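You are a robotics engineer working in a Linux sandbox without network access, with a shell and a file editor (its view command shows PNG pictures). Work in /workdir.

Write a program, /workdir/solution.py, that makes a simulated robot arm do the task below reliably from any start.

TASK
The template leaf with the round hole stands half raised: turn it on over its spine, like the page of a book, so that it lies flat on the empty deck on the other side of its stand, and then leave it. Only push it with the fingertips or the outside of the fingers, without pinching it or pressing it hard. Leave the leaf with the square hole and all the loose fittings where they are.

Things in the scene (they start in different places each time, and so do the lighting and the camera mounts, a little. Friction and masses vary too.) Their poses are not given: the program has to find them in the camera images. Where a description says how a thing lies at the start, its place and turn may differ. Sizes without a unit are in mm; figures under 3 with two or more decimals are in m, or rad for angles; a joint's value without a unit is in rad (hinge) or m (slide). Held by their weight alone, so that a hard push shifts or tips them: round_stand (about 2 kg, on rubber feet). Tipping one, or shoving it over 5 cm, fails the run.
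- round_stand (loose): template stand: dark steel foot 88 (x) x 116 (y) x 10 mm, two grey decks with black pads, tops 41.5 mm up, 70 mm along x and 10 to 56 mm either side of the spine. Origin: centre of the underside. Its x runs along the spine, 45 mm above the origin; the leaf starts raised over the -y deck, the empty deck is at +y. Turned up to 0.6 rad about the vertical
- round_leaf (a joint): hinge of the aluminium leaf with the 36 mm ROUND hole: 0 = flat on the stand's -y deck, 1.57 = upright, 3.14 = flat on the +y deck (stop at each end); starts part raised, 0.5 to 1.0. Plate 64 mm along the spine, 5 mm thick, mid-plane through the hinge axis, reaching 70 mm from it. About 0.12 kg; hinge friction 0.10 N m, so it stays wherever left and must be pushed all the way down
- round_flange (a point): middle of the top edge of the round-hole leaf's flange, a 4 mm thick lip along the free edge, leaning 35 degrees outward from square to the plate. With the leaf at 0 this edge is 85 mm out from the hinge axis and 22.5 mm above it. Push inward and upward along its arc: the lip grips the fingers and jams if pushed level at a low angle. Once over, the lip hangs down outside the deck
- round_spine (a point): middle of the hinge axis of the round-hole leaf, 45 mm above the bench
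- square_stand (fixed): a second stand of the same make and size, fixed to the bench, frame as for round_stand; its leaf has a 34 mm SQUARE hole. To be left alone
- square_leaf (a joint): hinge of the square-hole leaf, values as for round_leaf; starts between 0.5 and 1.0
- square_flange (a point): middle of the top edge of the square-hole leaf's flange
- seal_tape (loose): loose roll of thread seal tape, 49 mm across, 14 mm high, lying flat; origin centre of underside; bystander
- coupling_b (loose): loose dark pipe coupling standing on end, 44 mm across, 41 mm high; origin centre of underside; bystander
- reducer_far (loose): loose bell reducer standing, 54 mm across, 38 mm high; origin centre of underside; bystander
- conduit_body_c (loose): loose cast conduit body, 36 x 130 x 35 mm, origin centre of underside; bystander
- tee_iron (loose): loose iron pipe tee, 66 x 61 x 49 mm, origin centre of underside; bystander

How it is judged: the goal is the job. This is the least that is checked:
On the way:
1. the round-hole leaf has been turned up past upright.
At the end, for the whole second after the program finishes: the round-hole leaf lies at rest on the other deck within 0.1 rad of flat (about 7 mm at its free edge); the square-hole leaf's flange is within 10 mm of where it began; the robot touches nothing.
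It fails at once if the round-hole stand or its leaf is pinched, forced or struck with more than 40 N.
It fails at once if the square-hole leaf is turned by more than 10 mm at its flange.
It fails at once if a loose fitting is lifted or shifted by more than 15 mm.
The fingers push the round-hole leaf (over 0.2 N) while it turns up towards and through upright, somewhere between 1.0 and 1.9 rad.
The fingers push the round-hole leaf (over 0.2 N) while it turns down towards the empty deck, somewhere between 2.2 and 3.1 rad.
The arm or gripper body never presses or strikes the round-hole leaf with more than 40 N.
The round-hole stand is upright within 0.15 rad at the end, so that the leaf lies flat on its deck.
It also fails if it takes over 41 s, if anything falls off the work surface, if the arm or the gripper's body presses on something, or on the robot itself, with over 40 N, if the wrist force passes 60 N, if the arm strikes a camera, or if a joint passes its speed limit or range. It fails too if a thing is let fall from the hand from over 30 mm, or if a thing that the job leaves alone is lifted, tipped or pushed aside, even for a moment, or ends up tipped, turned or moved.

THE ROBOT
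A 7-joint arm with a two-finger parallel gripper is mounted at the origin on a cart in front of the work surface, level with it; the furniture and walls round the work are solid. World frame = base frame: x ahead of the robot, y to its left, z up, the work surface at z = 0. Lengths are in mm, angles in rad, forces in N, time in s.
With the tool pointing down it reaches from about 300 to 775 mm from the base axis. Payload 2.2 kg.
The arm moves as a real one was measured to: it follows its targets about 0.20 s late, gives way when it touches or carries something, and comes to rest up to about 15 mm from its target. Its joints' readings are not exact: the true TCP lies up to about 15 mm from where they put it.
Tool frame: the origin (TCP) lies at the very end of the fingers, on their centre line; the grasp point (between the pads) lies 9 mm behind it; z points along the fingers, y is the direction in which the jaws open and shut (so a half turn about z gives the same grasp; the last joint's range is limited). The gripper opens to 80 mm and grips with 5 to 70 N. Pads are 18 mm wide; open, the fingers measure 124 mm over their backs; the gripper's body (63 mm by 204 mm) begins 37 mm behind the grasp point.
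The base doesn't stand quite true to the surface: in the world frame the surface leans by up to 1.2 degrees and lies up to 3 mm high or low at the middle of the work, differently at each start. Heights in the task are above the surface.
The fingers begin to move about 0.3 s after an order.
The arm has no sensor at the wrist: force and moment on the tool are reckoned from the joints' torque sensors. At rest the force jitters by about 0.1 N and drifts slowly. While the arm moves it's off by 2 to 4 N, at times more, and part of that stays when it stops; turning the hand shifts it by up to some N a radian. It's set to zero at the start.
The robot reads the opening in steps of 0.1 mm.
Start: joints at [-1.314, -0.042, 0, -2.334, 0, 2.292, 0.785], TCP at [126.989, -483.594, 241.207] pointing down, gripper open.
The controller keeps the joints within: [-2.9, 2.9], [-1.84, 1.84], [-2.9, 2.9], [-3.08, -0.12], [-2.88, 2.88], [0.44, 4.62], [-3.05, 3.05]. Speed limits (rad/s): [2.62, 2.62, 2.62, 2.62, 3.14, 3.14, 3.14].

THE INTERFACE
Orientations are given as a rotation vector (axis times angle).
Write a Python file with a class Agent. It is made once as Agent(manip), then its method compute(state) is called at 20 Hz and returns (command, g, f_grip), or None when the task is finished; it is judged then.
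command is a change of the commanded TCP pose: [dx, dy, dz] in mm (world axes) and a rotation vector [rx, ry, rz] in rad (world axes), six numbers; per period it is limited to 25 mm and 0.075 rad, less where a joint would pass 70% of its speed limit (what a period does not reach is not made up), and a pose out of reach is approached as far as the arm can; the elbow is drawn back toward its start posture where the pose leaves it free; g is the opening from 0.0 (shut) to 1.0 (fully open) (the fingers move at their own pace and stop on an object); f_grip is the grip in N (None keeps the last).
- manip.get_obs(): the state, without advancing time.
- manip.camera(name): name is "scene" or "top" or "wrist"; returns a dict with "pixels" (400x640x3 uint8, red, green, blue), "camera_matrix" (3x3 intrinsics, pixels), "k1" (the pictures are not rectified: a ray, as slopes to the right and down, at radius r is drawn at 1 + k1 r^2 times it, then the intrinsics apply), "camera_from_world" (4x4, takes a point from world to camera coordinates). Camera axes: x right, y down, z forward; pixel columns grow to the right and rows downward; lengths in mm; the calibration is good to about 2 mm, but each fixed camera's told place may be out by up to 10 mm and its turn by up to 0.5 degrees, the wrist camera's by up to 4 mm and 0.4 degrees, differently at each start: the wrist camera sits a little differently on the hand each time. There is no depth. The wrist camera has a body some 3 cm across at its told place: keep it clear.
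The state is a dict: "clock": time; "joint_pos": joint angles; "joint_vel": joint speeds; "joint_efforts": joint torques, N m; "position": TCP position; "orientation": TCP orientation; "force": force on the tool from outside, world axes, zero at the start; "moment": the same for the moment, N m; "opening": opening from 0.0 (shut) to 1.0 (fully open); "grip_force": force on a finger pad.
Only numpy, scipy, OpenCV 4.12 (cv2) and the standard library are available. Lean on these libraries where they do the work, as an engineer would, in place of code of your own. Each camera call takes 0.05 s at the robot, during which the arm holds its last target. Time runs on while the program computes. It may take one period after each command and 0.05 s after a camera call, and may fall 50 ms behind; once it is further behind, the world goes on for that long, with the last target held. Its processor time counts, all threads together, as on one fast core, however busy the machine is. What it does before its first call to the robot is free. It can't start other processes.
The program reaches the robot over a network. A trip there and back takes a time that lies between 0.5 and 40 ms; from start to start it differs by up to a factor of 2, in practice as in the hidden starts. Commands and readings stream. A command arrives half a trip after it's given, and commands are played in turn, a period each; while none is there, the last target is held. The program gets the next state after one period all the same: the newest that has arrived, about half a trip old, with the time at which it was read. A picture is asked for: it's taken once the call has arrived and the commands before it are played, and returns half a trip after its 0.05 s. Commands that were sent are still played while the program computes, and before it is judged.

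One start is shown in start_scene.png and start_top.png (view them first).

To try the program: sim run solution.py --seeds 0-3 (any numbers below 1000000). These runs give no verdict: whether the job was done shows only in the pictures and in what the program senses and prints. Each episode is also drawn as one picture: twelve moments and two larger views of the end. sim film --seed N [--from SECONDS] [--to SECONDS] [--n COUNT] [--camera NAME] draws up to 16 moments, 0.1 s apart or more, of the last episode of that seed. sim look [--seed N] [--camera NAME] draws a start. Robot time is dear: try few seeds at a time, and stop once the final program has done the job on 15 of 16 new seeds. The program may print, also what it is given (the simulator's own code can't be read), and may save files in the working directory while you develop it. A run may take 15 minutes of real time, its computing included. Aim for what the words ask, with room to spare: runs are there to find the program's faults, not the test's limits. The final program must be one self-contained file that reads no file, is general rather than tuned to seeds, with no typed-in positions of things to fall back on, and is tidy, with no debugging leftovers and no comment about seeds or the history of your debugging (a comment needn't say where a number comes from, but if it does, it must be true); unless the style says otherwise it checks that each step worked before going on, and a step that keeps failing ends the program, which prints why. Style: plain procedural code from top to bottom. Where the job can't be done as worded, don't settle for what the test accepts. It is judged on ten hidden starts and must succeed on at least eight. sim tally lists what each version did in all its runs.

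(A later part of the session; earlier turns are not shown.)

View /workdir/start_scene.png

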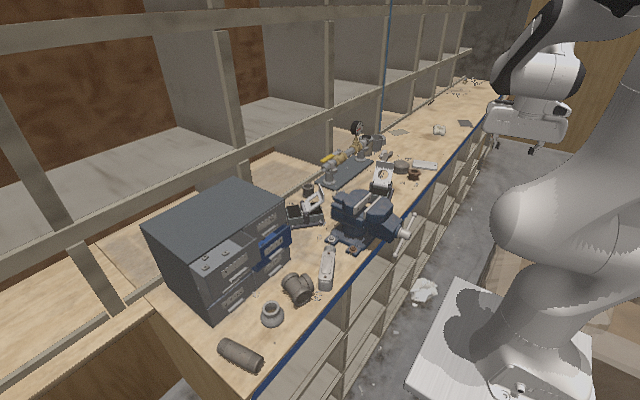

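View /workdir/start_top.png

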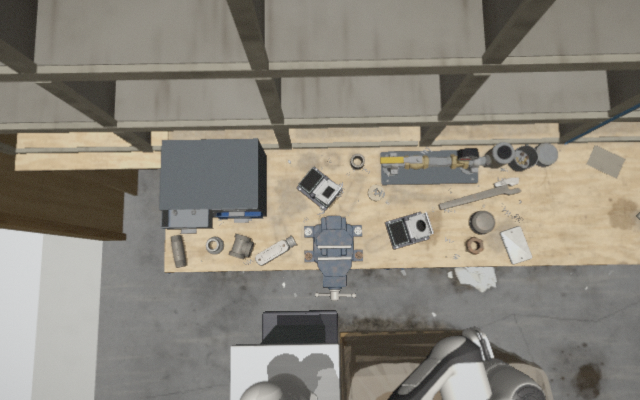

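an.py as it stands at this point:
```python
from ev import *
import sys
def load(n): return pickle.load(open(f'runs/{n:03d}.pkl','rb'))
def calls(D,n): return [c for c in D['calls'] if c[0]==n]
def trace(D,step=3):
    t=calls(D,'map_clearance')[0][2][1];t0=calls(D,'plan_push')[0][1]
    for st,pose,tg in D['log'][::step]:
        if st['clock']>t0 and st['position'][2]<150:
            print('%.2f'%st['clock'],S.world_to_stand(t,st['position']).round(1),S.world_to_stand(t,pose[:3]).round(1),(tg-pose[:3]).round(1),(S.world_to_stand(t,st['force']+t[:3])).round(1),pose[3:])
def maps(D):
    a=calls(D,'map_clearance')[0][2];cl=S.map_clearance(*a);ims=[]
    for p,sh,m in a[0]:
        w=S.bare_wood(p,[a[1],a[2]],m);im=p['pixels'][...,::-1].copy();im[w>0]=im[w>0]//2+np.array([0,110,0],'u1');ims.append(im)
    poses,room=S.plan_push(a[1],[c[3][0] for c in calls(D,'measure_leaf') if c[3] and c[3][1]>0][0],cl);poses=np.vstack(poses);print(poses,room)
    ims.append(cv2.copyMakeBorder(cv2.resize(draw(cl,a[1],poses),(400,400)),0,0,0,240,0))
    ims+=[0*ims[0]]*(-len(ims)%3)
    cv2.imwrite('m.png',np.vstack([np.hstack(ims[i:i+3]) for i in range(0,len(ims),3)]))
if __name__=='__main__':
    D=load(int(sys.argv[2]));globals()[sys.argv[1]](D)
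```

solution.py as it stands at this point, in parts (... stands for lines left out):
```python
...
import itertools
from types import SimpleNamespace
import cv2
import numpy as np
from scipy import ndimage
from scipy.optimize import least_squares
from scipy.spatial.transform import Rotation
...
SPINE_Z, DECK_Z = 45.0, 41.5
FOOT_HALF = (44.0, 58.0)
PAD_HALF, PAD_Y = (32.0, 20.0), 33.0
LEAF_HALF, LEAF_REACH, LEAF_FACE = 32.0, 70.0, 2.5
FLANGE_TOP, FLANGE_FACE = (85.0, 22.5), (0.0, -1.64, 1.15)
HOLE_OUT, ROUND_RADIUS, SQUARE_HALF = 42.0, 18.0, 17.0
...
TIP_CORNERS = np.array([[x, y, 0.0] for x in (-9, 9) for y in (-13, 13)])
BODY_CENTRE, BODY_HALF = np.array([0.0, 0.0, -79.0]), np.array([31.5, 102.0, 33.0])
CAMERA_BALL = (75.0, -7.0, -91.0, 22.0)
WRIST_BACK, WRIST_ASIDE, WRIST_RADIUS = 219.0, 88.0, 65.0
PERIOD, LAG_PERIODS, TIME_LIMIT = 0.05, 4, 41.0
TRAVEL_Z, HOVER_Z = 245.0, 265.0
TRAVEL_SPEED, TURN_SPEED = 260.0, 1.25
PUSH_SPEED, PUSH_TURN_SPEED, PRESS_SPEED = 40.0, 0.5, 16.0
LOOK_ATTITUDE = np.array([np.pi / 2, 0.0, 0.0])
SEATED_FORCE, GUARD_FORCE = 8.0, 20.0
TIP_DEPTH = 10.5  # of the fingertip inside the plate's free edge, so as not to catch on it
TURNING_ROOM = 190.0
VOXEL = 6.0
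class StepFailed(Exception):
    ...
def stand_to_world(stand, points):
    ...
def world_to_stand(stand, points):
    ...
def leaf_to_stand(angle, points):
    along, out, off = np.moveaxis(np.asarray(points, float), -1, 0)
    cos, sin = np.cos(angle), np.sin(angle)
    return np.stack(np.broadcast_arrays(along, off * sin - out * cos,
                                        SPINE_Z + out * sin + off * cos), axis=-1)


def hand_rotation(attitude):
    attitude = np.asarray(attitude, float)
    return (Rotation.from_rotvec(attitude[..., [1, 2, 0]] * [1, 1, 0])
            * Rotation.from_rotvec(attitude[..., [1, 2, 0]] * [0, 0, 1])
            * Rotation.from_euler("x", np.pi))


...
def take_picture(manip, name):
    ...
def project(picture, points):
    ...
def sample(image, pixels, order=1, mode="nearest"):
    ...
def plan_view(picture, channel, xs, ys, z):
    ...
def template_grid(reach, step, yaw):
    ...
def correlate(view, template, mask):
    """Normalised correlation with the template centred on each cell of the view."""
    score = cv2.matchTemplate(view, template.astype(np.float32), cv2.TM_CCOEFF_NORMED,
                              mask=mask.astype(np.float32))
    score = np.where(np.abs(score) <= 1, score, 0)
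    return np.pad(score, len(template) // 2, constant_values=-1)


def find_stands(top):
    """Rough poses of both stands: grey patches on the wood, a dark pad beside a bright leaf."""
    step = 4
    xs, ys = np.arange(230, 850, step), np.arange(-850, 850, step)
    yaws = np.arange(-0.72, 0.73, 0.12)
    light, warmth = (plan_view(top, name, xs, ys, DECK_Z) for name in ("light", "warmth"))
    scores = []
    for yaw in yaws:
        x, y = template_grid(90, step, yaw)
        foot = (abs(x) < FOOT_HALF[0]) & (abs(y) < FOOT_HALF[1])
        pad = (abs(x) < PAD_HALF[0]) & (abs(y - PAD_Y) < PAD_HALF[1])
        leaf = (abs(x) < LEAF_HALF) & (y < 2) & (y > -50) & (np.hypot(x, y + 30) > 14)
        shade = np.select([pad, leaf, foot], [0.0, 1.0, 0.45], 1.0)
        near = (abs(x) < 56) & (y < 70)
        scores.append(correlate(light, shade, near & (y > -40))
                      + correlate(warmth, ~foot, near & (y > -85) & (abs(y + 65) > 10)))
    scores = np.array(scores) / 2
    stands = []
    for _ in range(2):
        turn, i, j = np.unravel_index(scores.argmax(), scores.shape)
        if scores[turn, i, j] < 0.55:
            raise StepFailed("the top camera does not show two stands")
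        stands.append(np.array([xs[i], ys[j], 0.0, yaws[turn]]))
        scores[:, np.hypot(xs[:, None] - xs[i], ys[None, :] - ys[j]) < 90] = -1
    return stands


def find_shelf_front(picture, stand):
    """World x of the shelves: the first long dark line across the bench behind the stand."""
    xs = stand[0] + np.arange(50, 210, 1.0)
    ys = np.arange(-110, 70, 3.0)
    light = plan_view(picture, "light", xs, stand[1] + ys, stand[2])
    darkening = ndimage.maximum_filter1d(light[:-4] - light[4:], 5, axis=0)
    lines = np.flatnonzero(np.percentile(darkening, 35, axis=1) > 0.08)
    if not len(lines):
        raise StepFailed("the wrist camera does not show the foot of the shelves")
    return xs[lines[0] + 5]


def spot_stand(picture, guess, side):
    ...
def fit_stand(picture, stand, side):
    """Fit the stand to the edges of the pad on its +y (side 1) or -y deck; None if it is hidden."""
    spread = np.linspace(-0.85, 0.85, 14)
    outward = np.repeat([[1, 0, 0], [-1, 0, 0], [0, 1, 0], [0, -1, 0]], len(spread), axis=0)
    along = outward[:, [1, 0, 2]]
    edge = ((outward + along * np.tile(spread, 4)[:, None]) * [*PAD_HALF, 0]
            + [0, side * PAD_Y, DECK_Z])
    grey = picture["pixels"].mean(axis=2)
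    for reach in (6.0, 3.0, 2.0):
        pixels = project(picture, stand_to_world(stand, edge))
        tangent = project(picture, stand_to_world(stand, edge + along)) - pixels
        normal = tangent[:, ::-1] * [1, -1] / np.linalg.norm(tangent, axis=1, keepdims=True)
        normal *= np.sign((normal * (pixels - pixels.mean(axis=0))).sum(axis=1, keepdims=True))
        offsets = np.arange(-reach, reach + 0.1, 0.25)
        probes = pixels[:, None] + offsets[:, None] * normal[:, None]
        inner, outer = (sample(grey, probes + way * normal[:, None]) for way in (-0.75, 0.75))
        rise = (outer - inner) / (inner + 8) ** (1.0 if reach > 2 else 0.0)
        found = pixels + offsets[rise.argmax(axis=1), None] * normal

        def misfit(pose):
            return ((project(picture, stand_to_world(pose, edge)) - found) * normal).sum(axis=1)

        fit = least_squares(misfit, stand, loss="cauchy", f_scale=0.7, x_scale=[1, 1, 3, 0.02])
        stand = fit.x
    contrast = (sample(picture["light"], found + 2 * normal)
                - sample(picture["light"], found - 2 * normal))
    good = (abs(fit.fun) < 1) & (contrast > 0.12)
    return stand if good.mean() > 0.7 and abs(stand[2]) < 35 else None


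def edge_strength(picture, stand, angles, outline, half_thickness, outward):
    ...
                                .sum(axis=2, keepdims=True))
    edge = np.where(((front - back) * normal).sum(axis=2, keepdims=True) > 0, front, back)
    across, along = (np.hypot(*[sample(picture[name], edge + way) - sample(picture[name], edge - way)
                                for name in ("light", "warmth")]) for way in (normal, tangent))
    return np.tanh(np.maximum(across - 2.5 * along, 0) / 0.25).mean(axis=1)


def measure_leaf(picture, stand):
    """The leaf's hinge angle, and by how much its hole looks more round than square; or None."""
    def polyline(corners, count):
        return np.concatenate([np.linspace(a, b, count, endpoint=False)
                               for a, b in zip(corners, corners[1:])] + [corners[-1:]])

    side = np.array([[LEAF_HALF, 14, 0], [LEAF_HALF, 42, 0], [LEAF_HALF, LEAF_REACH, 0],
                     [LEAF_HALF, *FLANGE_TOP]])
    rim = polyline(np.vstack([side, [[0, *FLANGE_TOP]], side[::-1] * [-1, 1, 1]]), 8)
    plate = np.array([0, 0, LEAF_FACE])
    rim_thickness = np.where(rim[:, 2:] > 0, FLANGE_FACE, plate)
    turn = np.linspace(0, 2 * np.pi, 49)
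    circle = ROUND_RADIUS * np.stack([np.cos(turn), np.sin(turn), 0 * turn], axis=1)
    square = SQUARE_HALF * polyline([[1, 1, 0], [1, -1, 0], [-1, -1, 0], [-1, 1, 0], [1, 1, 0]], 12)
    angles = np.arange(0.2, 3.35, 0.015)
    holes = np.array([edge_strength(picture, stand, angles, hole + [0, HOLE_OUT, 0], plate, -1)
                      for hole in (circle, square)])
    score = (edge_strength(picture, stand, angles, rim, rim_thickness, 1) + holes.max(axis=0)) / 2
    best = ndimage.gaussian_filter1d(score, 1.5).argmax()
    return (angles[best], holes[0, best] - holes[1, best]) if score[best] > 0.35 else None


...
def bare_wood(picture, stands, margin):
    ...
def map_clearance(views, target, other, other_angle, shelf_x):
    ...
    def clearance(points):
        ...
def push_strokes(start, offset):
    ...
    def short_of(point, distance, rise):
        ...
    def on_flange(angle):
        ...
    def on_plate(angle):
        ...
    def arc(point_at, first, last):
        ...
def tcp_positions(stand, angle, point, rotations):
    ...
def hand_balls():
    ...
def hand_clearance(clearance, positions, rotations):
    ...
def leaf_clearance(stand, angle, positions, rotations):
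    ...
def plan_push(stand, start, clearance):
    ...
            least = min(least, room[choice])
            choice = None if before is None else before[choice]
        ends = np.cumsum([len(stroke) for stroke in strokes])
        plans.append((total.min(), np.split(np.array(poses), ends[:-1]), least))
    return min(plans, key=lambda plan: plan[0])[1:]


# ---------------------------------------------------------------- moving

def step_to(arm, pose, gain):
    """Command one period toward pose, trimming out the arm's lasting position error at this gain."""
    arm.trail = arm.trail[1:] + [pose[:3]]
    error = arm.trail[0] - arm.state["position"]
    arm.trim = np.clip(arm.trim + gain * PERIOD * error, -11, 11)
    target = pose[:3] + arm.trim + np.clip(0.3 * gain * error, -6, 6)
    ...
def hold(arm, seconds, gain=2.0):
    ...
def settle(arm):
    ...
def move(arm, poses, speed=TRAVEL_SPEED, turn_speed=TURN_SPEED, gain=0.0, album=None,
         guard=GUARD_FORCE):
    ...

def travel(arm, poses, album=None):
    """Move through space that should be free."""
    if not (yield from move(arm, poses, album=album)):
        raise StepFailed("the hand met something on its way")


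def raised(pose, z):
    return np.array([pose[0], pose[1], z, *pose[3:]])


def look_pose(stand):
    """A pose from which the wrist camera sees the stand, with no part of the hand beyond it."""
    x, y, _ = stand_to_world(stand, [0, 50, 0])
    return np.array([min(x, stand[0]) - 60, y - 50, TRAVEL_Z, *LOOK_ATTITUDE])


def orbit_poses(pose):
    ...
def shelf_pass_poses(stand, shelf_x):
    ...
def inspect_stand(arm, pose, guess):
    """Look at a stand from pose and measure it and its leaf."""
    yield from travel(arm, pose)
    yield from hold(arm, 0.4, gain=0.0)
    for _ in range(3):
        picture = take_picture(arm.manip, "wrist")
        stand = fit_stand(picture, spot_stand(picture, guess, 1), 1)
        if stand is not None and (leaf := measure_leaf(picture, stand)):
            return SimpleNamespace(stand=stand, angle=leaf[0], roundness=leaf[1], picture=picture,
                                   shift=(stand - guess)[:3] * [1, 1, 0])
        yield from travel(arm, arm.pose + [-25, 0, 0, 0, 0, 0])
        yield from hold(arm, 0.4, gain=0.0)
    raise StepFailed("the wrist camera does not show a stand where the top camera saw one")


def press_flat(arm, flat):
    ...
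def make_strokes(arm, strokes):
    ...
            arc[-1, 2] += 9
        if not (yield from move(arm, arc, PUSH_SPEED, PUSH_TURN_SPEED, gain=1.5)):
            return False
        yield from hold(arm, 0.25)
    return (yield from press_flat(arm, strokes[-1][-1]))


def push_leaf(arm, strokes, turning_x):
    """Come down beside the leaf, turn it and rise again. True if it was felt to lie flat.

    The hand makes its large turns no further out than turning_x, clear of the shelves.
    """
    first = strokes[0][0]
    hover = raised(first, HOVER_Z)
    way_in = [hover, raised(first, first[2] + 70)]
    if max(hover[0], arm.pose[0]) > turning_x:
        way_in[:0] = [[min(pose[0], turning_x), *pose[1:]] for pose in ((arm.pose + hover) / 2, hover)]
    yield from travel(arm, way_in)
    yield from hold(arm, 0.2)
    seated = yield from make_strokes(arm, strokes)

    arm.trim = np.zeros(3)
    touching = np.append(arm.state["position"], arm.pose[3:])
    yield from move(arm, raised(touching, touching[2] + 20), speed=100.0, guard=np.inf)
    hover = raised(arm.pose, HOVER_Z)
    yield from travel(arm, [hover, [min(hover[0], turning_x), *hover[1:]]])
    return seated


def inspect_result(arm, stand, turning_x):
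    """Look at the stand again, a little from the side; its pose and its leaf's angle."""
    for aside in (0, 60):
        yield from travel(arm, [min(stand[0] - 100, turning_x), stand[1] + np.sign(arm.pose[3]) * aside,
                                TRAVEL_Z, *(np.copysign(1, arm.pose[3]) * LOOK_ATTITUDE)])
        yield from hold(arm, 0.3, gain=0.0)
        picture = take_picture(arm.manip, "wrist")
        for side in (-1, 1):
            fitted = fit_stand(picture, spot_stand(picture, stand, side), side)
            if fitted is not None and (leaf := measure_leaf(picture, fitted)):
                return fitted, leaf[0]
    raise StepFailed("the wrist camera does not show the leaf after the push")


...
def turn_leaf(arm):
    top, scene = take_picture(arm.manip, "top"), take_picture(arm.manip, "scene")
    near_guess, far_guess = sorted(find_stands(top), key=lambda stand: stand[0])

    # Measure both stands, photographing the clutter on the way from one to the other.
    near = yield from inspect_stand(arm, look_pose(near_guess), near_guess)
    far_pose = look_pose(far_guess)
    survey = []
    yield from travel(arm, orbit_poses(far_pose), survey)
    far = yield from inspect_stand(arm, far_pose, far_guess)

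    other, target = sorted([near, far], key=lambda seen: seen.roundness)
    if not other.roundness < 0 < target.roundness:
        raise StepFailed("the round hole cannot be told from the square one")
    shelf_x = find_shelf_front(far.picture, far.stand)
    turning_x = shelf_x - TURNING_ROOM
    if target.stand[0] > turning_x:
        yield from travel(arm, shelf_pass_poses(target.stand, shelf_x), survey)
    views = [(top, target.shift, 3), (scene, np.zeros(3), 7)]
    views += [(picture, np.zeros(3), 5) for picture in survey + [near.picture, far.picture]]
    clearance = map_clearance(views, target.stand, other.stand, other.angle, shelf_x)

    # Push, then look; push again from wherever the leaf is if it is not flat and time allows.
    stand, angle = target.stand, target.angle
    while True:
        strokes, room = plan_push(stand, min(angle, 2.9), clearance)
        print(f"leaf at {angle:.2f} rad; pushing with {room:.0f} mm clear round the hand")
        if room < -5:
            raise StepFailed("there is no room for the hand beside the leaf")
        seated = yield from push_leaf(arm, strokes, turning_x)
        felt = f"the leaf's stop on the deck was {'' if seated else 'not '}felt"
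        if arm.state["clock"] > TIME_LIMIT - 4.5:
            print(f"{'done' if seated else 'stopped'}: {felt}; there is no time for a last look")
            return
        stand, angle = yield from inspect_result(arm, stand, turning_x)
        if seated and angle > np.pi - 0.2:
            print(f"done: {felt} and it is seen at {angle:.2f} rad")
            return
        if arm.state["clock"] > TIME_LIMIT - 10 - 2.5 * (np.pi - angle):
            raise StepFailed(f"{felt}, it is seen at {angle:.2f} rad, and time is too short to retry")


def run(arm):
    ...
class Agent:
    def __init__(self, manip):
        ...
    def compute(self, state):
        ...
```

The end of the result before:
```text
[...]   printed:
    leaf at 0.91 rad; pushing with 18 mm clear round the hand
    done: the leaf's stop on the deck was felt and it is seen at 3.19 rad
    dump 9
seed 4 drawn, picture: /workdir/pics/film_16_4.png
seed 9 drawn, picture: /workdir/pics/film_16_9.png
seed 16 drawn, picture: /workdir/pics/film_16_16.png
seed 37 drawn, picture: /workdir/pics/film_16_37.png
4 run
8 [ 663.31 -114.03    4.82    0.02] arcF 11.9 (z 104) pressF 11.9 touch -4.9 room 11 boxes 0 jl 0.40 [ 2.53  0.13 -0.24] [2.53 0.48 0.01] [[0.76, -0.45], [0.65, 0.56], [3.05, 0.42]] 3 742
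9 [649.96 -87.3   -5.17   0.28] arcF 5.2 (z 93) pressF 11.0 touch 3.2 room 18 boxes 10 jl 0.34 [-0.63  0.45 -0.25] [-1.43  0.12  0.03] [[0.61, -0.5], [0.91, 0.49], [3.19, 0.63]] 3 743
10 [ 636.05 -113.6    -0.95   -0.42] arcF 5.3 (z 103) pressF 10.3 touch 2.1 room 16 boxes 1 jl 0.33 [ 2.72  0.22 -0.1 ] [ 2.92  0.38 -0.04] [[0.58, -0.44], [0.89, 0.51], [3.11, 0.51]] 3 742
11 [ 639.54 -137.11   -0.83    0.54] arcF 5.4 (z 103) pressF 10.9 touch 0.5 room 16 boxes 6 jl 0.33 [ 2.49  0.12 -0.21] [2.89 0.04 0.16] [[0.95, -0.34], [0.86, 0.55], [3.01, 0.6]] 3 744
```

```bash
cd /workdir; cat > t12.py <<'E'
from an import *
ims=[]
for n in (8,9,10,7,5,4):
    D=load(n);a=calls(D,'map_clearance')[0][2];t=a[1]
    p=a[0][-1][0] if t[0]>a[2][0] else a[0][-2][0]
    q=proj(p,S.stand_to_world(t,[[-32,13,41.5],[32,13,41.5],[32,53,41.5],[-32,53,41.5]]));m=q.mean(0)-60
    im=cv2.warpAffine((255*(p['pixels']/255)**.6).astype('u1'),np.array([[5,0,-5*m[0]],[0,5,-5*m[1]]]),(600,600),flags=cv2.INTER_NEAREST);cv2.polylines(im,[((q-m)*5*8).astype('i4')],True,(255,0,0),1,cv2.LINE_AA,3);ims.append(im[...,::-1])
    g=max(calls(D,'find_stands')[0][3],key=lambda q:q[0]);sh=np.array([a[4]-750,t[1]-g[1],0]);best=[]
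    for l in D['log']:
        P=gt.HAND@(S.Rotation.from_rotvec(l[0]['orientation']).as_matrix()@np.diag([1,-1,-1])).T+l[0]['position']-sh
        d=np.array([gt.boxd(P,b) for b in gt.B]);i,j=np.unravel_index(d.argmin(),d.shape);best.append((round(d.min(),1),round(l[0]['clock'],1),gt.B[i],gt.HAND[j].tolist(),P[j].round().tolist()))
    print(n,sh,min(best))
    # every survey view's own estimate
    for p,_,_ in a[0][2:]:
        px=proj(p,S.stand_to_world(t,[[0,33,41]]))
        if ((px>50)&(px<[590,320])).all():
            print('    ',S.fit_stand(p,S.spot_stand(p,t,1),1),np.linalg.inv(p['camera_from_world'])[:3,3]-t[:3])
cv2.imwrite('m.png',np.vstack([np.hstack(ims[:3]),np.hstack(ims[3:])]))
E
python3 t12.py; python3 an.py trace 8 | sed -n 1,62p
```

View /workdir/m.png

```text
8 [-7.69 -8.03  0.  ] (np.float64(0.1), 27.0, (748, 790, -900, 900, 205, 265), [-31.0, -102.0, 112.0], [748.0, -25.0, 255.0])
     [ 655.84 -111.78    1.35    0.02] [-309.45  -28.11  372.84]
     [ 657.05 -110.84    6.9     0.02] [-307.3    83.33  386.09]
     [ 658.81 -108.95   12.42    0.02] [-269.97  165.75  382.64]
     [ 663.17 -113.86    5.45    0.02] [-72.5   83.69 324.  ]
     [ 663.8  -113.7     5.76    0.02] [-54.41  99.25 332.71]
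     [ 665.07 -113.24    5.39    0.02] [-12.38  70.35 360.96]
     [ 661.44 -115.22    1.38    0.01] [  6.79 -39.22 373.59]
     [ 656.05 -117.37   -4.21    0.01] [   2.64 -162.2   387.42]
     [ 663.31 -114.03    4.86    0.02] [-78.6   81.42 324.15]
9 [ -7.04 -17.3    0.  ] (np.float64(9.8), 22.6, (748, 790, -900, 900, 205, 265), [31.0, 102.0, 112.0], [738.0, -42.0, 253.0])
     [644.02 -83.55  -9.97   0.28] [-313.58  -43.69  380.72]
     [645.92 -83.53  -5.5    0.29] [-312.25   67.91  393.38]
     [646.67 -82.26   0.89   0.29] [-291.83  160.54  395.82]
     [650.87 -83.77   2.76   0.29] [-186.93  191.51  365.87]
     [650.11 -87.2   -4.9    0.28] [-76.75  89.78 334.  ]
     [651.11 -87.6   -3.95   0.28] [-51.98 102.94 343.17]
     [653.58 -89.43  -4.59   0.27] [  1.28  69.93 371.38]
     [649.86 -90.29  -9.11   0.27] [ 21.59 -40.08 383.13]
     [644.71 -90.58 -14.63   0.26] [  17.14 -163.07  397.15]
     [649.91 -87.3   -5.03   0.28] [-82.6   87.16 334.09]
10 [ -7.95 -15.6    0.  ] (np.float64(0.9), 23.6, (528, 730, 45, 330, 0, 207), [31.0, -102.0, 46.0], [674.0, 44.0, 136.0])
     [ 624.25 -111.62   -4.07   -0.42] [-308.28  -75.07  372.67]
     [ 627.37 -110.5    -0.48   -0.42] [-308.95   34.83  385.94]
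     [ 631.68 -110.12    2.25   -0.42] [-299.17  139.57  394.71]
     [ 633.65 -109.79    7.61   -0.42] [-209.9   186.36  370.25]
     [ 636.21 -113.52   -0.38   -0.41] [-72.85  88.16 329.79]
     [ 637.54 -114.32   -0.04   -0.42] [-44.62 101.68 339.25]
     [ 640.21 -116.9    -0.21   -0.42] [ 14.12  70.58 367.38]
     [ 636.23 -117.87   -4.42   -0.42] [ 33.83 -39.46 379.28]
     [ 631.15 -119.06   -8.06   -0.43] [  29.77 -162.18  393.11]
     [ 636.07 -113.58   -0.91   -0.42] [-79.11  85.39 329.6 ]
7 [ -9.15 -10.94   0.  ] (np.float64(21.9), 24.7, (748, 790, -900, 900, 205, 265), [92.0, 18.0, 75.0], [726.0, -126.0, 211.0])
     [ 578.49 -170.34   -1.71   -0.25] [-304.93  -11.54  382.81]
     [ 584.88 -169.84   -2.71   -0.25] [-299.78   98.85  394.8 ]
     [ 587.47 -169.25    2.34   -0.24] [-244.51  174.13  385.76]
     [ 591.17 -172.98   -1.58   -0.24] [-67.02  86.49 333.45]
     [ 593.76 -174.28   -1.82   -0.25] [-28.31 101.11 338.06]
     [ 596.23 -176.65   -1.57   -0.24] [  8.2  100.28 348.7 ]
     [ 596.8  -179.63   -1.96   -0.24] [ 57.68  71.88 368.75]
     [ 593.15 -181.78   -2.55   -0.25] [ 76.38 -37.59 381.38]
     [ 588.73 -184.63   -4.91   -0.26] [  72.67 -160.49  395.05]
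     [ 590.85 -172.91   -2.08   -0.24] [-74.28  83.32 332.1 ]
5 [-13.06 -28.4    0.  ] (np.float64(6.6), 13.1, (748, 790, -900, 900, 205, 265), [31.0, 102.0, 46.0], [741.0, -202.0, 248.0])
     [ 617.45 -167.73  -10.83    0.57] [-324.57  -96.27  367.21]
     [ 618.18 -167.86   -6.17    0.58] [-334.09    7.02  382.7 ]
     [ 620.5  -168.38   -2.12    0.57] [-328.2   116.9   394.33]
     [ 622.92 -167.79    2.31    0.57] [-266.81  186.59  382.46]
     [ 624.05 -170.24   -0.87    0.57] [-96.61  96.07 332.38]
     [ 624.82 -169.24    0.45    0.56] [-60.99 106.47 337.04]
     [ 626.66 -168.25    1.05    0.56] [-27.55 101.14 347.49]
     [ 628.36 -168.88    1.01    0.56] [ 20.71  72.02 367.92]
     [ 624.87 -170.94   -1.55    0.54] [ 39.47 -37.68 380.38]
     [ 619.59 -172.46   -7.09    0.54] [  36.06 -160.08  393.97]
     [ 623.98 -170.44   -1.36    0.57] [-103.55   93.47  331.22]
4 [-11.58 -12.46   0.  ] (np.float64(29.3), 17.3, (655, 695, -560, -290, 0, 120), [31.0, 0.0, 46.0], [634.0, -287.0, 140.0])
     [ 583.69 -215.08   -1.83    0.24] [-313.1    -3.75  378.18]
     None [-307.38  106.45  391.03]
     None [-242.47  179.26  378.6 ]
     [ 591.57 -218.54    3.28    0.26] [-75.17  88.36 328.62]
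     [ 592.5  -219.06    4.46    0.25] [-34.59 101.97 333.22]
     [ 593.66 -219.38    5.86    0.25] [  4.81 100.29 343.43]
     [ 593.88 -221.02    6.46    0.24] [ 54.84  72.81 363.44]
     [ 590.03 -223.67    3.76    0.24] [ 72.44 -36.12 376.78]
     [ 584.78 -225.99   -1.27    0.22] [  69.66 -158.32  390.65]
     [ 591.42 -218.46    3.02    0.26] [-82.69  85.72 327.41]
14.78 [-16.1 -87.8 141.9] [-16.  -87.9 117.8] [ 3.5 -1.9 -0.5] [-1.5  3.1  0.7] [ 2.53  0.13 -0.24]
14.93 [-16.4 -87.9 128.5] [-16.  -87.9 105.8] [ 3.7 -1.9 -0.6] [-1.7  3.8  1.5] [ 2.53  0.13 -0.24]
15.08 [-16.9 -87.8 114.4] [-16.  -87.9  94.1] [ 3.9 -1.9 -0.1] [-1.3  3.4  0.8] [ 2.53  0.13 -0.24]
15.23 [-17.5 -87.5 101.9] [-16.  -87.9  86.4] [ 4.3 -2.  -0. ] [-1.1  3.9  0.3] [ 2.53  0.13 -0.24]
15.38 [-18.1 -87.3  91.5] [-16.  -87.9  83.8] [ 4.8 -2.2 -0.2] [-2.   3.4 -0.2] [ 2.53  0.13 -0.24]
15.53 [-18.7 -87.1  84.8] [-16.  -87.9  83.8] [ 6.5 -2.6 -0. ] [-2.2  3.4  0. ] [ 2.53  0.13 -0.24]
15.68 [-18.  -87.3  83.1] [-16.  -87.9  83.8] [ 6.5 -2.6  0.4] [-2.2  3.5  0.9] [ 2.53  0.13 -0.24]
15.83 [-16.5 -87.9  84.3] [-16.  -86.3  84.5] [ 6.  -2.4 -0.2] [-2.5  4.6  0.3] [ 2.53  0.13 -0.24]
15.98 [-16.  -87.7  84.6] [-16.  -82.5  86.4] [ 5.8 -2.4 -0.4] [-2.7  3.5  0.2] [ 2.53  0.13 -0.24]
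16.13 [-15.4 -85.8  84.5] [-16.  -77.1  89. ] [ 5.4 -2.1  0.1] [-2.3  3.5  0.3] [ 2.53  0.13 -0.24]
16.28 [-14.1 -82.   84.6] [-16.  -72.1  92.2] [ 4.5 -1.6  1.5] [-1.6  3.1  0.2] [ 2.53  0.13 -0.24]
16.43 [-12.2 -77.   85. ] [-16.  -67.6  96.1] [ 2.9 -1.1  3.5] [-1.2  3.4 -0.8] [ 2.53  0.13 -0.24]
16.58 [ -9.7 -72.7  88.2] [-16.  -63.1 100.1] [ 0.5 -0.5  4.8] [-1.6  2.6 -0.8] [ 2.53  0.13 -0.24]
16.73 [ -8.6 -69.1  93.8] [-16.  -58.4 103.7] [-1.6  0.5  5.1] [-2.1  2.8 -0.4] [ 2.53  0.13 -0.24]
16.88 [-10.1 -64.6  98.9] [-16.  -53.3 106.9] [-2.4  1.1  5.1] [-0.8  0.4 -0.1] [ 2.53  0.13 -0.24]
17.03 [-11.4 -60.9 103.1] [-16.  -48.1 109.8] [-3.   2.5  5.3] [-0.8  1.1 -1.1] [ 2.53  0.13 -0.24]
17.18 [-11.8 -56.1 106.9] [-16.  -42.6 112.1] [-3.8  3.6  5.3] [-0.1  1.2 -0.2] [ 2.53  0.13 -0.24]
17.33 [-11.7 -50.  110.9] [-16.  -38.9 113.7] [-4.8  4.2  4.7] [-1.1  1.5  0.2] [ 2.53  0.13 -0.24]
17.48 [-11.8 -44.  114.3] [-16.  -37.5 114.3] [-5.7  4.5  3.9] [0.3 1.2 1.8] [ 2.53  0.13 -0.24]
17.63 [-12.3 -40.  116.1] [-16.  -37.5 114.3] [-7.2  4.9  2.7] [0.8 1.2 0.9] [ 2.53  0.13 -0.24]
17.78 [-13.5 -38.9 116.3] [-16.  -37.5 114.3] [-6.5  4.6  2.9] [1.  1.2 1.4] [ 2.53  0.13 -0.24]
17.93 [-14.7 -39.1 115.8] [-16.  -40.3 112.2] [-6.4  4.9  2.8] [0.8 1.5 1.2] [ 2.53  0.14 -0.24]
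18.08 [-14.9 -39.2 115.7] [-16.  -47.2 107.2] [-6.6  5.   2.5] [0.5 1.9 1.6] [ 2.53  0.16 -0.24]
18.23 [-16.2 -40.1 114.6] [-15.9 -56.9 100. ] [-6.2  3.9  1.4] [-1.2  3.7  0.2] [ 2.53  0.2  -0.24]
18.38 [-21.3 -45.4 108.4] [-15.8 -65.   94.1] [-4.1  2.4  0.9] [-1.2  5.2  0.6] [ 2.53  0.23 -0.23]
18.53 [-27.3 -55.7  99.3] [-15.8 -68.9  91.2] [-0.8  2.   1.2] [-2.  4.  1.] [ 2.53  0.24 -0.23]
18.68 [-27.7 -66.1  93.3] [-15.8 -69.3  90.9] [4.8 2.6 1.2] [-2.7  4.   1.6] [ 2.53  0.25 -0.23]
18.83 [-23.4 -70.1  91.1] [-15.8 -69.3  90.9] [6.1 3.6 1.3] [-2.4  3.8 -0.4] [ 2.53  0.25 -0.23]
18.98 [-17.7 -68.2  91.3] [-15.8 -69.3  90.9] [3.7 2.6 1.1] [-2.8  4.8  0.8] [ 2.53  0.25 -0.23]
19.13 [-15.9 -67.3  91.3] [-15.7 -67.6  91. ] [3.  1.7 1. ] [-3.1  4.2  0.3] [ 2.55  0.25 -0.22]
19.28 [-16.4 -66.8  90.9] [-15.3 -63.3  91.4] [3.3 1.2 1.2] [-3.3  4.3  0.4] [ 2.59  0.24 -0.2 ]
19.43 [-17.5 -64.6  90.9] [-14.9 -57.4  91.8] [4.2 0.9 1.4] [-2.   4.5  0.3] [ 2.65  0.24 -0.16]
19.58 [-17.1 -59.   92.7] [-14.4 -51.5  92.5] [4.7 0.2 0.6] [-1.  3. -0.] [ 2.7   0.24 -0.13]
19.73 [-15.3 -51.6  94.6] [-14.2 -45.7  94. ] [ 4.4 -1.2 -0.6] [-1.8  2.5 -0.6] [ 2.73  0.24 -0.12]
19.88 [-13.9 -46.6  95.1] [-14.2 -40.2  96.2] [ 3.9 -1.6 -0.9] [-2.3  1.3  2.2] [ 2.73  0.24 -0.11]
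20.03 [-13.8 -46.4  95.6] [-14.2 -34.5  98.1] [ 3.8  1.  -0.7] [-0.8  1.8  0.8] [ 2.73  0.24 -0.11]
20.18 [-13.3 -45.   95.8] [-14.2 -28.7  99.5] [3.5 2.7 0.1] [-4.8 -1.4  5.2] [ 2.73  0.24 -0.11]
20.33 [-12.8 -42.3  97.5] [-14.2 -22.8 100.4] [3.4 3.4 0.1] [-7.  -2.1  5.3] [ 2.73  0.24 -0.11]
20.48 [-12.1 -37.  100.3] [-14.2 -16.8 100.9] [ 3.6  2.2 -0.1] [-8.3 -2.9  6.2] [ 2.73  0.24 -0.11]
20.63 [-11.9 -31.3 102.8] [-14.2 -10.9 100.8] [ 3.6  2.3 -0.1] [-8.2 -2.5  7.1] [ 2.73  0.24 -0.11]
20.78 [-10.8 -23.5 103.6] [-14.3  -4.9 100.2] [ 1.5  7.6 -1.7] [-3.2  0.3  1.7] [ 2.73  0.24 -0.11]
20.93 [-10.1 -11.4 101.4] [-14.3   0.9  99. ] [ 0.3  5.8 -1.1] [-2.5  0.4  2.6] [ 2.73  0.24 -0.11]
21.08 [-9.9 -0.8 98.4] [-14.4   6.7  97.4] [-0.7  3.5  0.1] [-2.5  2.3  2.5] [ 2.73  0.24 -0.11]
21.23 [-10.2   4.1  96.5] [-14.5  12.2  95.1] [-1.6  3.4  0.7] [-2.1  1.7  2.5] [ 2.73  0.24 -0.11]
21.38 [-10.7   6.9  94.8] [-14.6  17.6  92.5] [-2.3  4.9  1.1] [-2.   0.7  2.7] [ 2.73  0.24 -0.11]
21.53 [-10.9  12.   92.9] [-14.7  22.8  89.5] [-3.1  5.5  1.2] [-0.9  0.9  3.3] [ 2.73  0.25 -0.11]
21.68 [-11.2  19.   90.4] [-14.7  28.   86.5] [-3.9  4.9  1.4] [-0.4  1.5  1.3] [ 2.73  0.27 -0.11]
21.83 [-13.1  24.9  87.5] [-14.5  33.2  83.5] [-3.5  4.6  1.6] [-1.9  1.8  1. ] [ 2.73  0.31 -0.11]
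21.98 [-14.9  29.7  85.7] [-14.3  38.4  80.6] [-2.8  4.7  1.1] [-3.2  1.6  0.6] [ 2.73  0.36 -0.1 ]
22.13 [-16.   34.9  84. ] [-14.3  43.8  78.1] [-1.9  4.8  0.2] [-1.7  1.5  1.5] [ 2.73  0.4  -0.07]
22.28 [-19.5  40.6  80.7] [-14.4  49.4  75.7] [0.6 4.6 0.2] [-1.6  1.7  0.7] [ 2.73  0.44 -0.03]
22.43 [-21.8  46.2  78. ] [-14.3  54.7  73. ] [3.2 4.5 0.1] [-3.2  0.2 -0.4] [ 2.73  0.47 -0.  ]
22.58 [-21.2  51.3  75.8] [-14.   59.6  69.8] [ 4.5  4.6 -0.1] [-3.3  1.3  0.8] [2.73 0.48 0.01]
22.73 [-18.9  56.1  72.7] [-13.5  63.7  66.7] [ 4.8  4.9 -0.2] [-3.1  2.7  1.4] [2.71 0.48 0.01]
22.88 [-16.9  59.8  68.5] [-13.2  66.5  65. ] [4.8 5.5 0.1] [-3.8  2.3  1.5] [2.67 0.48 0.01]
23.03 [-16.   62.5  65.5] [-12.8  68.3  64.3] [5.2 6.5 0.4] [-3.3  1.9  2.6] [2.6  0.48 0.01]
23.18 [-14.2  66.7  65.1] [-12.6  69.5  63.9] [ 4.9  5.9 -0. ] [-2.4  2.   1.5] [2.55 0.48 0.01]
23.33 [-12.9  70.5  65.2] [-12.5  69.9  63.8] [ 4.6  4.7 -0.5] [-0.7  1.6  1.2] [2.53 0.48 0.01]
23.48 [-12.5  71.5  64.9] [-12.5  69.9  63.8] [ 4.5  3.8 -1. ] [-0.5  1.8  2.4] [2.53 0.48 0.01]
23.63 [-12.3  71.3  64.6] [-12.5  69.9  63. ] [ 4.5  4.6 -0.6] [-0.5  2.1  2.4] [2.53 0.48 0.01]
23.78 [-12.3  71.4  64.4] [-12.5  69.9  60.6] [ 4.5  4.6 -0.6] [-0.1  2.3  3. ] [2.53 0.48 0.01]
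23.93 [-12.4  71.6  63.7] [-12.5  69.9  58.2] [ 4.5  4.6 -0.6] [-0.1  2.9  3. ] [2.53 0.48 0.01]
```

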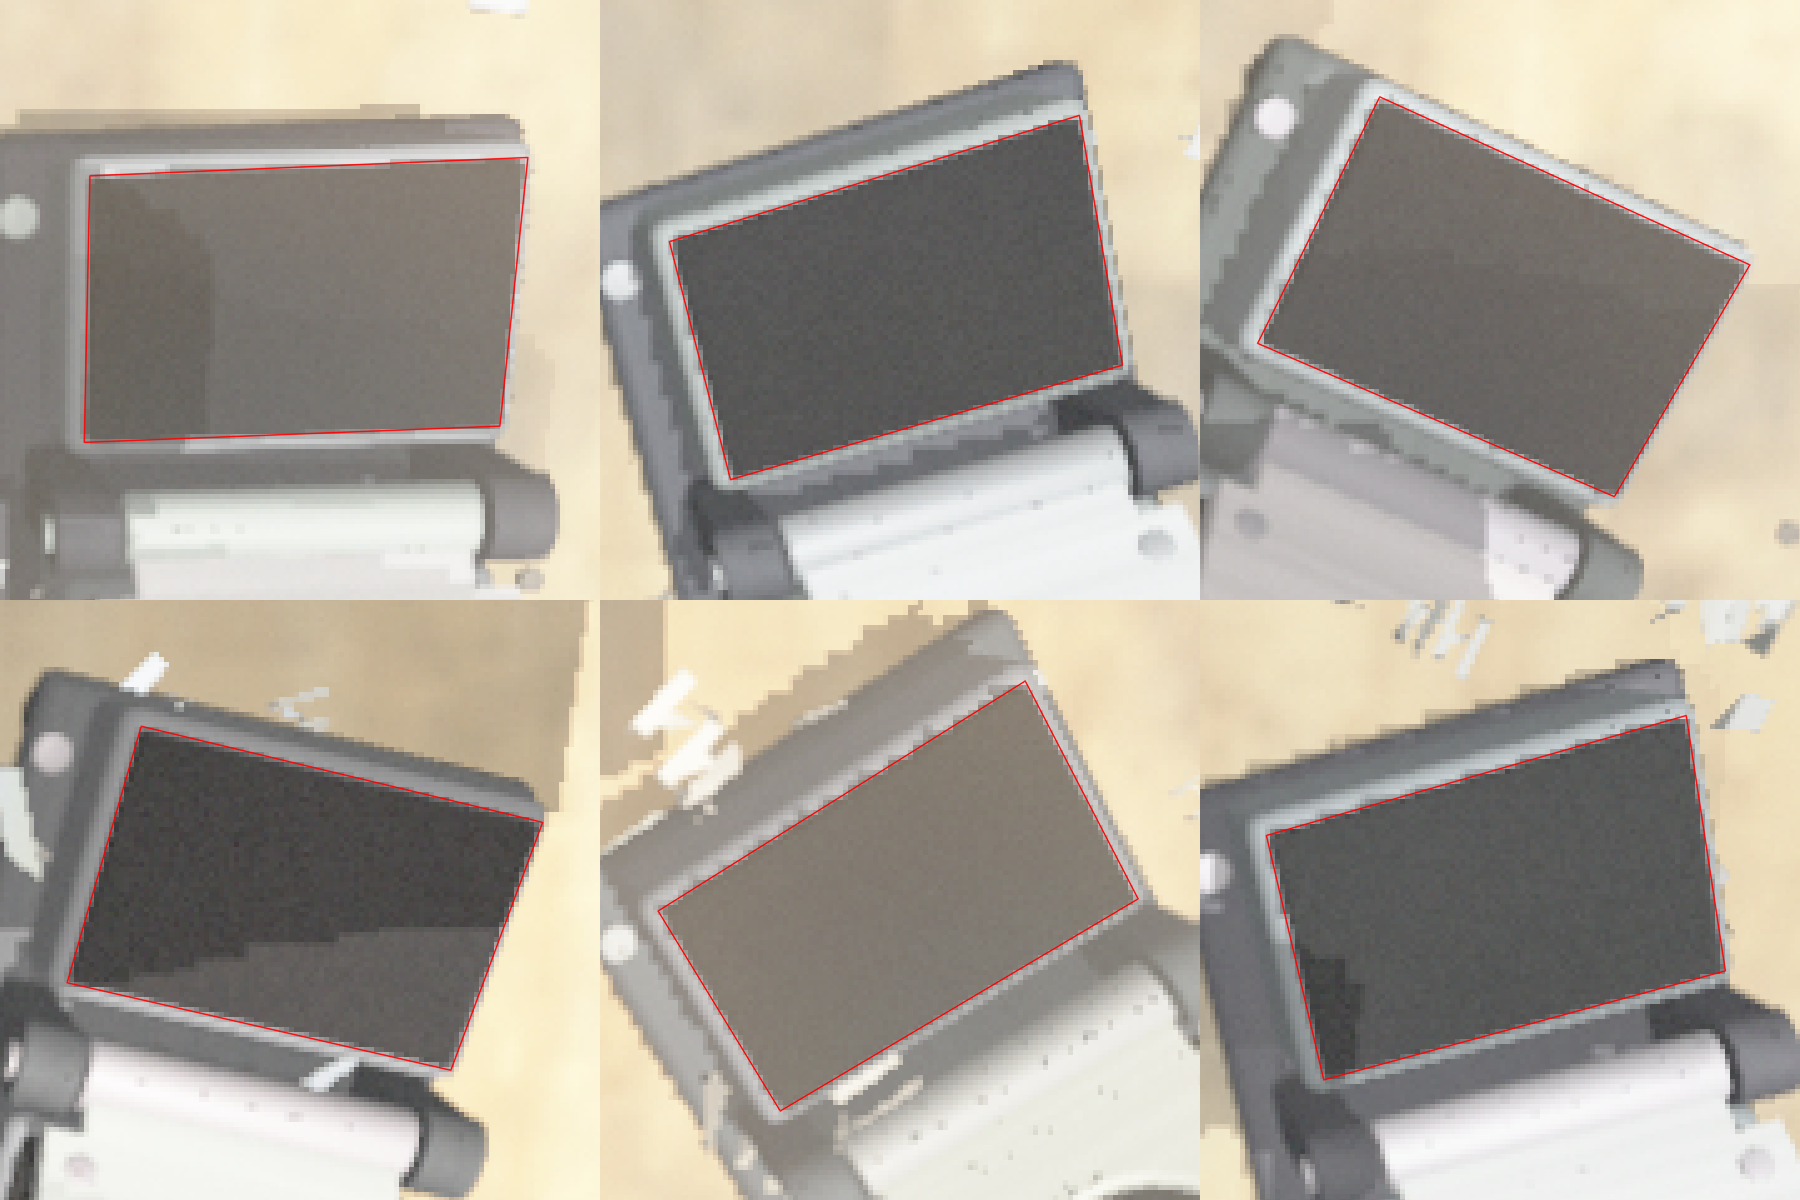

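```bash
cd /workdir; cat > t13.py <<'E'
from an import *
import os
ims=[]
for n in range(1,len(os.listdir('runs'))):
    D=load(n)
    if n in (2,3): continue
    W=[p for s,p in D['pics'][2:]];a=calls(D,'map_clearance')[0][2];pl=calls(D,'plan_push')[0];e=pl[3][0][-1];e=e[-1] if e.ndim>1 else e
    touch=min(l[0]['position'][2] for l in D['log'])-e[2]
    L=np.median([p['light'] for p in W],0);c=W[0]
    prof=L[300:345,325:365].mean(1);d=prof[:-2]-prof[2:];i=d.argmax();row=301+i+(d[i+1]-d[i-1])/2/(2*d[i]-d[i+1]-d[i-1])
    Wm=np.median([p['warmth'] for p in W],0);r=int(row)+6;pr=Wm[r-2:r+3,270:420].mean(0);d=pr[:-2]-pr[2:];l=271+d.argmax();rr=271+d.argmin()
    K=c['camera_matrix'];print(n,'row %.1f'%(row-K[1,2]),'l %.1f r %.1f w %.1f'%(l-K[0,2],rr-K[0,2],rr-l),K[[0,0,1],[0,2,2]],round(c['k1'],3),'touch %.1f'%touch)
    ims.append(np.median([p['pixels'] for p in W],0)[290:400,220:480,::-1].astype('u1'))
    Lg=[l for l in D['log']];k=int(np.argmin([l[0]['position'][2] for l in Lg]));F=np.array([l[0]['force'] for l in Lg[k+12:k+50]]);print('     ascent F range',np.ptp(F,axis=0))
ims=(ims+[0*ims[0]]*9)[:9];cv2.imwrite('m.png',cv2.resize(np.vstack([np.hstack(ims[i:i+3]) for i in (0,3,6)]),None,fx=2,fy=2))
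E
python3 t13.py
```

View /workdir/m.png

```text
1 row 119.2 l -21.8 r 86.2 w 108.0 [372.52 315.85 208.11] 0.028 touch 0.1
     ascent F range [2.35 2.34 6.37]
4 row 116.6 l -22.8 r 82.2 w 105.0 [372.52 315.85 208.11] 0.028 touch 0.3
     ascent F range [3.09 3.7  3.87]
5 row 116.6 l 96.2 r 66.2 w -30.0 [372.52 315.85 208.11] 0.028 touch 1.9
     ascent F range [2.03 2.32 3.72]
6 row 112.8 l -26.8 r -33.8 w -7.0 [372.52 315.85 208.11] 0.028 touch 1.0
     ascent F range [3.62 2.1  3.65]
7 row 99.3 l 99.2 r 78.2 w -21.0 [372.52 315.85 208.11] 0.028 touch 2.6
     ascent F range [2.71 2.48 3.43]
8 row 121.2 l -29.8 r 73.2 w 103.0 [372.52 315.85 208.11] 0.028 touch -4.9
     ascent F range [2.81 2.59 2.85]
9 row 110.0 l -44.8 r 70.2 w 115.0 [372.52 315.85 208.11] 0.028 touch 3.2
     ascent F range [2.31 2.32 3.56]
10 row 102.5 l 56.2 r 73.2 w 17.0 [372.52 315.85 208.11] 0.028 touch 2.1
     ascent F range [2.68 2.21 3.21]
11 row 113.3 l -24.8 r 82.2 w 107.0 [372.52 315.85 208.11] 0.028 touch 0.5
     ascent F range [3.24 2.29 4.46]
```

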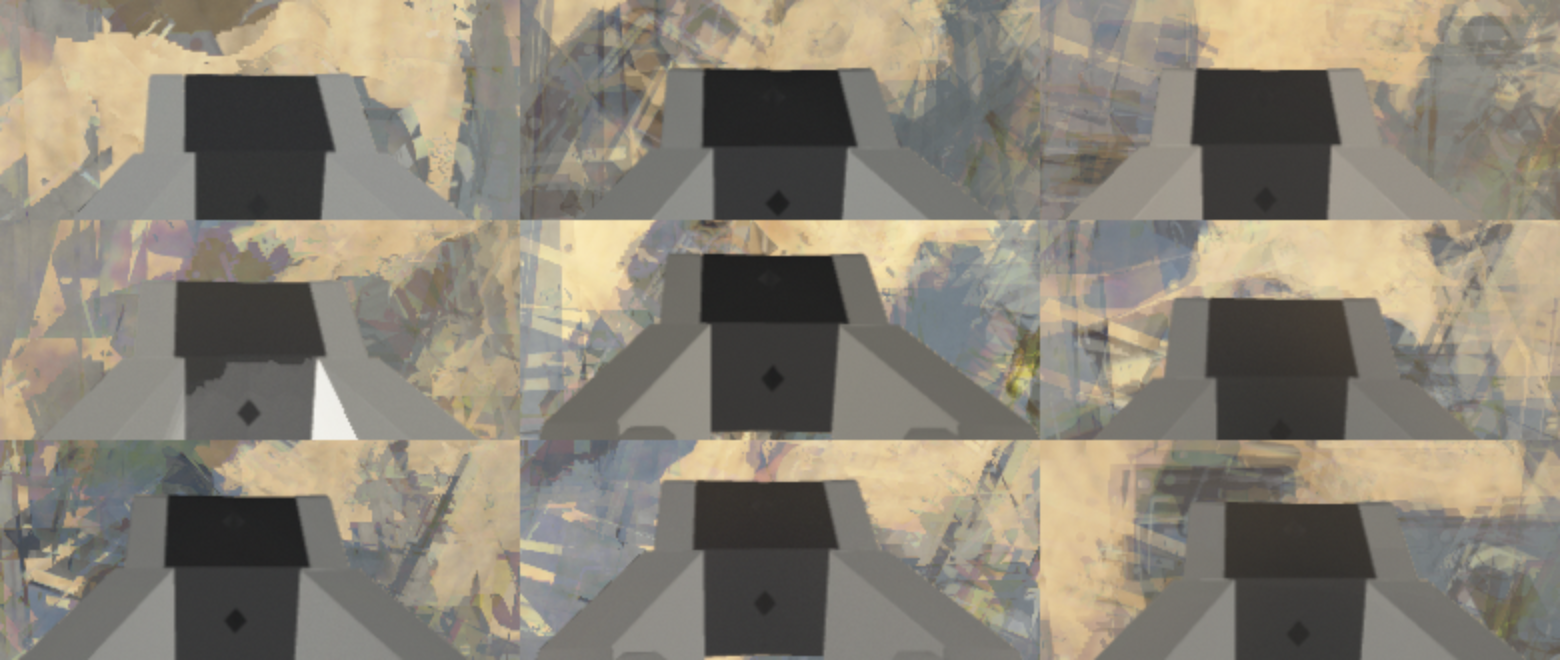

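```bash
cd /workdir; python3 - <<'E'
s=open('solution.py').read()
def rep(a,b):
    global s
    assert a in s,a
    s=s.replace(a,b)
rep('''# ---------------------------------------------------------------- moving
''','''def plan_rise(pose, clearance):
    """Poses from just above a working pose up to hover height, edging away from what is near."""
    shifts = np.array([[x, y, 0] for x in (-20, -10, 0, 10) for y in (-16, -8, 0, 8, 16)])
    rotations = np.repeat(hand_rotation(pose[3:]).as_matrix()[None], len(shifts), axis=0)
    cost = 0.001 * np.linalg.norm(shifts, axis=1)
    for height, share in ((55, 0.5), (80, 1), (130, 1)):
        room = hand_clearance(clearance, pose[:3] + share * shifts + [0, 0, height], rotations)
        cost += np.exp(-room / 10)
    aside = pose + np.append(shifts[cost.argmin()], np.zeros(3))
    return [raised(pose, pose[2] + 30), raised(aside, pose[2] + 80), raised(aside, HOVER_Z)]


# ---------------------------------------------------------------- moving
''')
r='''def raised(pose, z):
    return np.array([pose[0], pose[1], z, *pose[3:]])


'''
rep(r,'');rep('def hand_rotation(',r+'def hand_rotation(')
a=s.index('def push_leaf');b=s.index('def inspect_result')
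s=s[:a]+'''def push_leaf(arm, strokes, clearance, turning_x):
    """Come down beside the leaf, turn it and rise again. True if it was felt to lie flat.

    The hand makes its large turns no further out than turning_x, clear of the shelves.
    """
    def drawn_back(pose):
        return [min(pose[0], turning_x), *pose[1:]]

    low, middle, hover = plan_rise(strokes[0][0], clearance)
    way_in = [hover, middle]
    if max(hover[0], arm.pose[0]) > turning_x:
        way_in = [drawn_back((arm.pose + hover) / 2), drawn_back(hover)] + way_in
    yield from travel(arm, way_in)
    yield from hold(arm, 0.2)
    seated = ((yield from move(arm, low, speed=100.0, gain=1.0))
              and (yield from make_strokes(arm, strokes)))

    arm.trim = np.zeros(3)
    low, middle, hover = plan_rise(np.append(arm.state["position"], arm.pose[3:]), clearance)
    yield from move(arm, low, speed=100.0, guard=np.inf)
    yield from travel(arm, [middle, hover, drawn_back(hover)])
    return seated


'''+s[b:]
rep('push_leaf(arm, strokes, turning_x)\n','push_leaf(arm, strokes, clearance, turning_x)\n')
rep('(picture, np.zeros(3), 5)','(picture, np.zeros(3), 7)')
open('solution.py','w').write(s)
E
cat > t14.py <<'E'
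from an import *
import os
src=open('solution.py').read().replace('    return stand if good','    global G;G=(good.mean(),np.percentile(contrast,25))\n    return stand if good').replace('    return (angles[best]','    global SC;SC=score[best]\n    return (angles[best]').replace('    lines = np.flat','    global DK;DK=np.percentile(darkening,35,axis=1)\n    lines = np.flat');ns={};exec(src,ns)
for n in range(int(sys.argv[1]),len(os.listdir('runs'))):
    D=load(n);a=calls(D,'map_clearance')[0][2];t=a[1];near,far=sorted(a[1:3],key=lambda q:q[0]);o=[]
    for p,st,side in ((a[0][-2][0],near,1),(a[0][-1][0],far,1),(D['pics'][-1][1],t,-1)):
        f=ns['fit_stand'](p,S.spot_stand(p,st,side),side)
        if f is not None: ns['measure_leaf'](p,f)
        o+=[*ns['G'],ns['SC']]
    w=ns['find_shelf_front'](a[0][-1][0],far);i=int(w-far[0]-55)
    cl=S.map_clearance(*a[:0],[(p,s,7 if m==5 else m) for p,s,m in a[0]],*a[1:]);th=[c[3][0] for c in calls(D,'measure_leaf') if c[3][1]>0][0]
    st,room=S.plan_push(t,th,cl);P=np.vstack(st);ang=[x[0] for k in S.push_strokes(th,0) for x in k]
    lc=min(S.leaf_clearance(t,an,p[None,:3],S.hand_rotation(p[3:]).as_matrix()[None])[0] for an,p in zip(ang,P))
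    print(n,np.array(o),'shelf',ns['DK'][i:i+8].max().round(2),ns['DK'][:max(1,i-3)].max().round(2),'room %.0f leaf %.0f'%(room,lc),(S.plan_rise(P[0],cl)[1]-P[0])[:2],(S.plan_rise(P[-1],cl)[1]-P[-1])[:2])
E
python3 t14.py 4
```

```text
4 [1.   1.08 0.71 1.   0.98 0.75 1.   1.04 0.66] shelf 0.63 0.05 room 19 leaf 13 [0. 0.] [0. 0.]
5 [1.   0.51 0.71 0.95 0.54 0.59 0.77 0.56 0.53] shelf 0.38 0.02 room 16 leaf 11 [-20.   0.] [ 0. -8.]
6 [1.   0.42 0.68 1.   0.6  0.62 0.84 0.73 0.51] shelf 0.13 0.05 room 18 leaf 12 [-20.  16.] [-20.   0.]
7 [1.   1.03 0.69 1.   1.01 0.8  1.   1.05 0.75] shelf 0.74 0.03 room 19 leaf 13 [0. 0.] [-20. -16.]
8 [1.   0.6  0.61 1.   0.64 0.69 1.   0.66 0.46] shelf 0.59 0.03 room 11 leaf 14 [-20.   0.] [-20. -16.]
9 [1.   1.12 0.78 1.   1.02 0.71 0.98 1.06 0.68] shelf 0.75 0.03 room 18 leaf 12 [-20.   0.] [-10.  -8.]
10 [1.   0.81 0.66 1.   0.93 0.65 0.91 0.78 0.51] shelf 0.67 0.02 room 14 leaf 16 [0. 0.] [-20. -16.]
11 [1.   0.5  0.57 1.   0.55 0.65 0.96 0.57 0.59] shelf 0.57 0.02 room 16 leaf 11 [-20.   0.] [  0. -16.]
```

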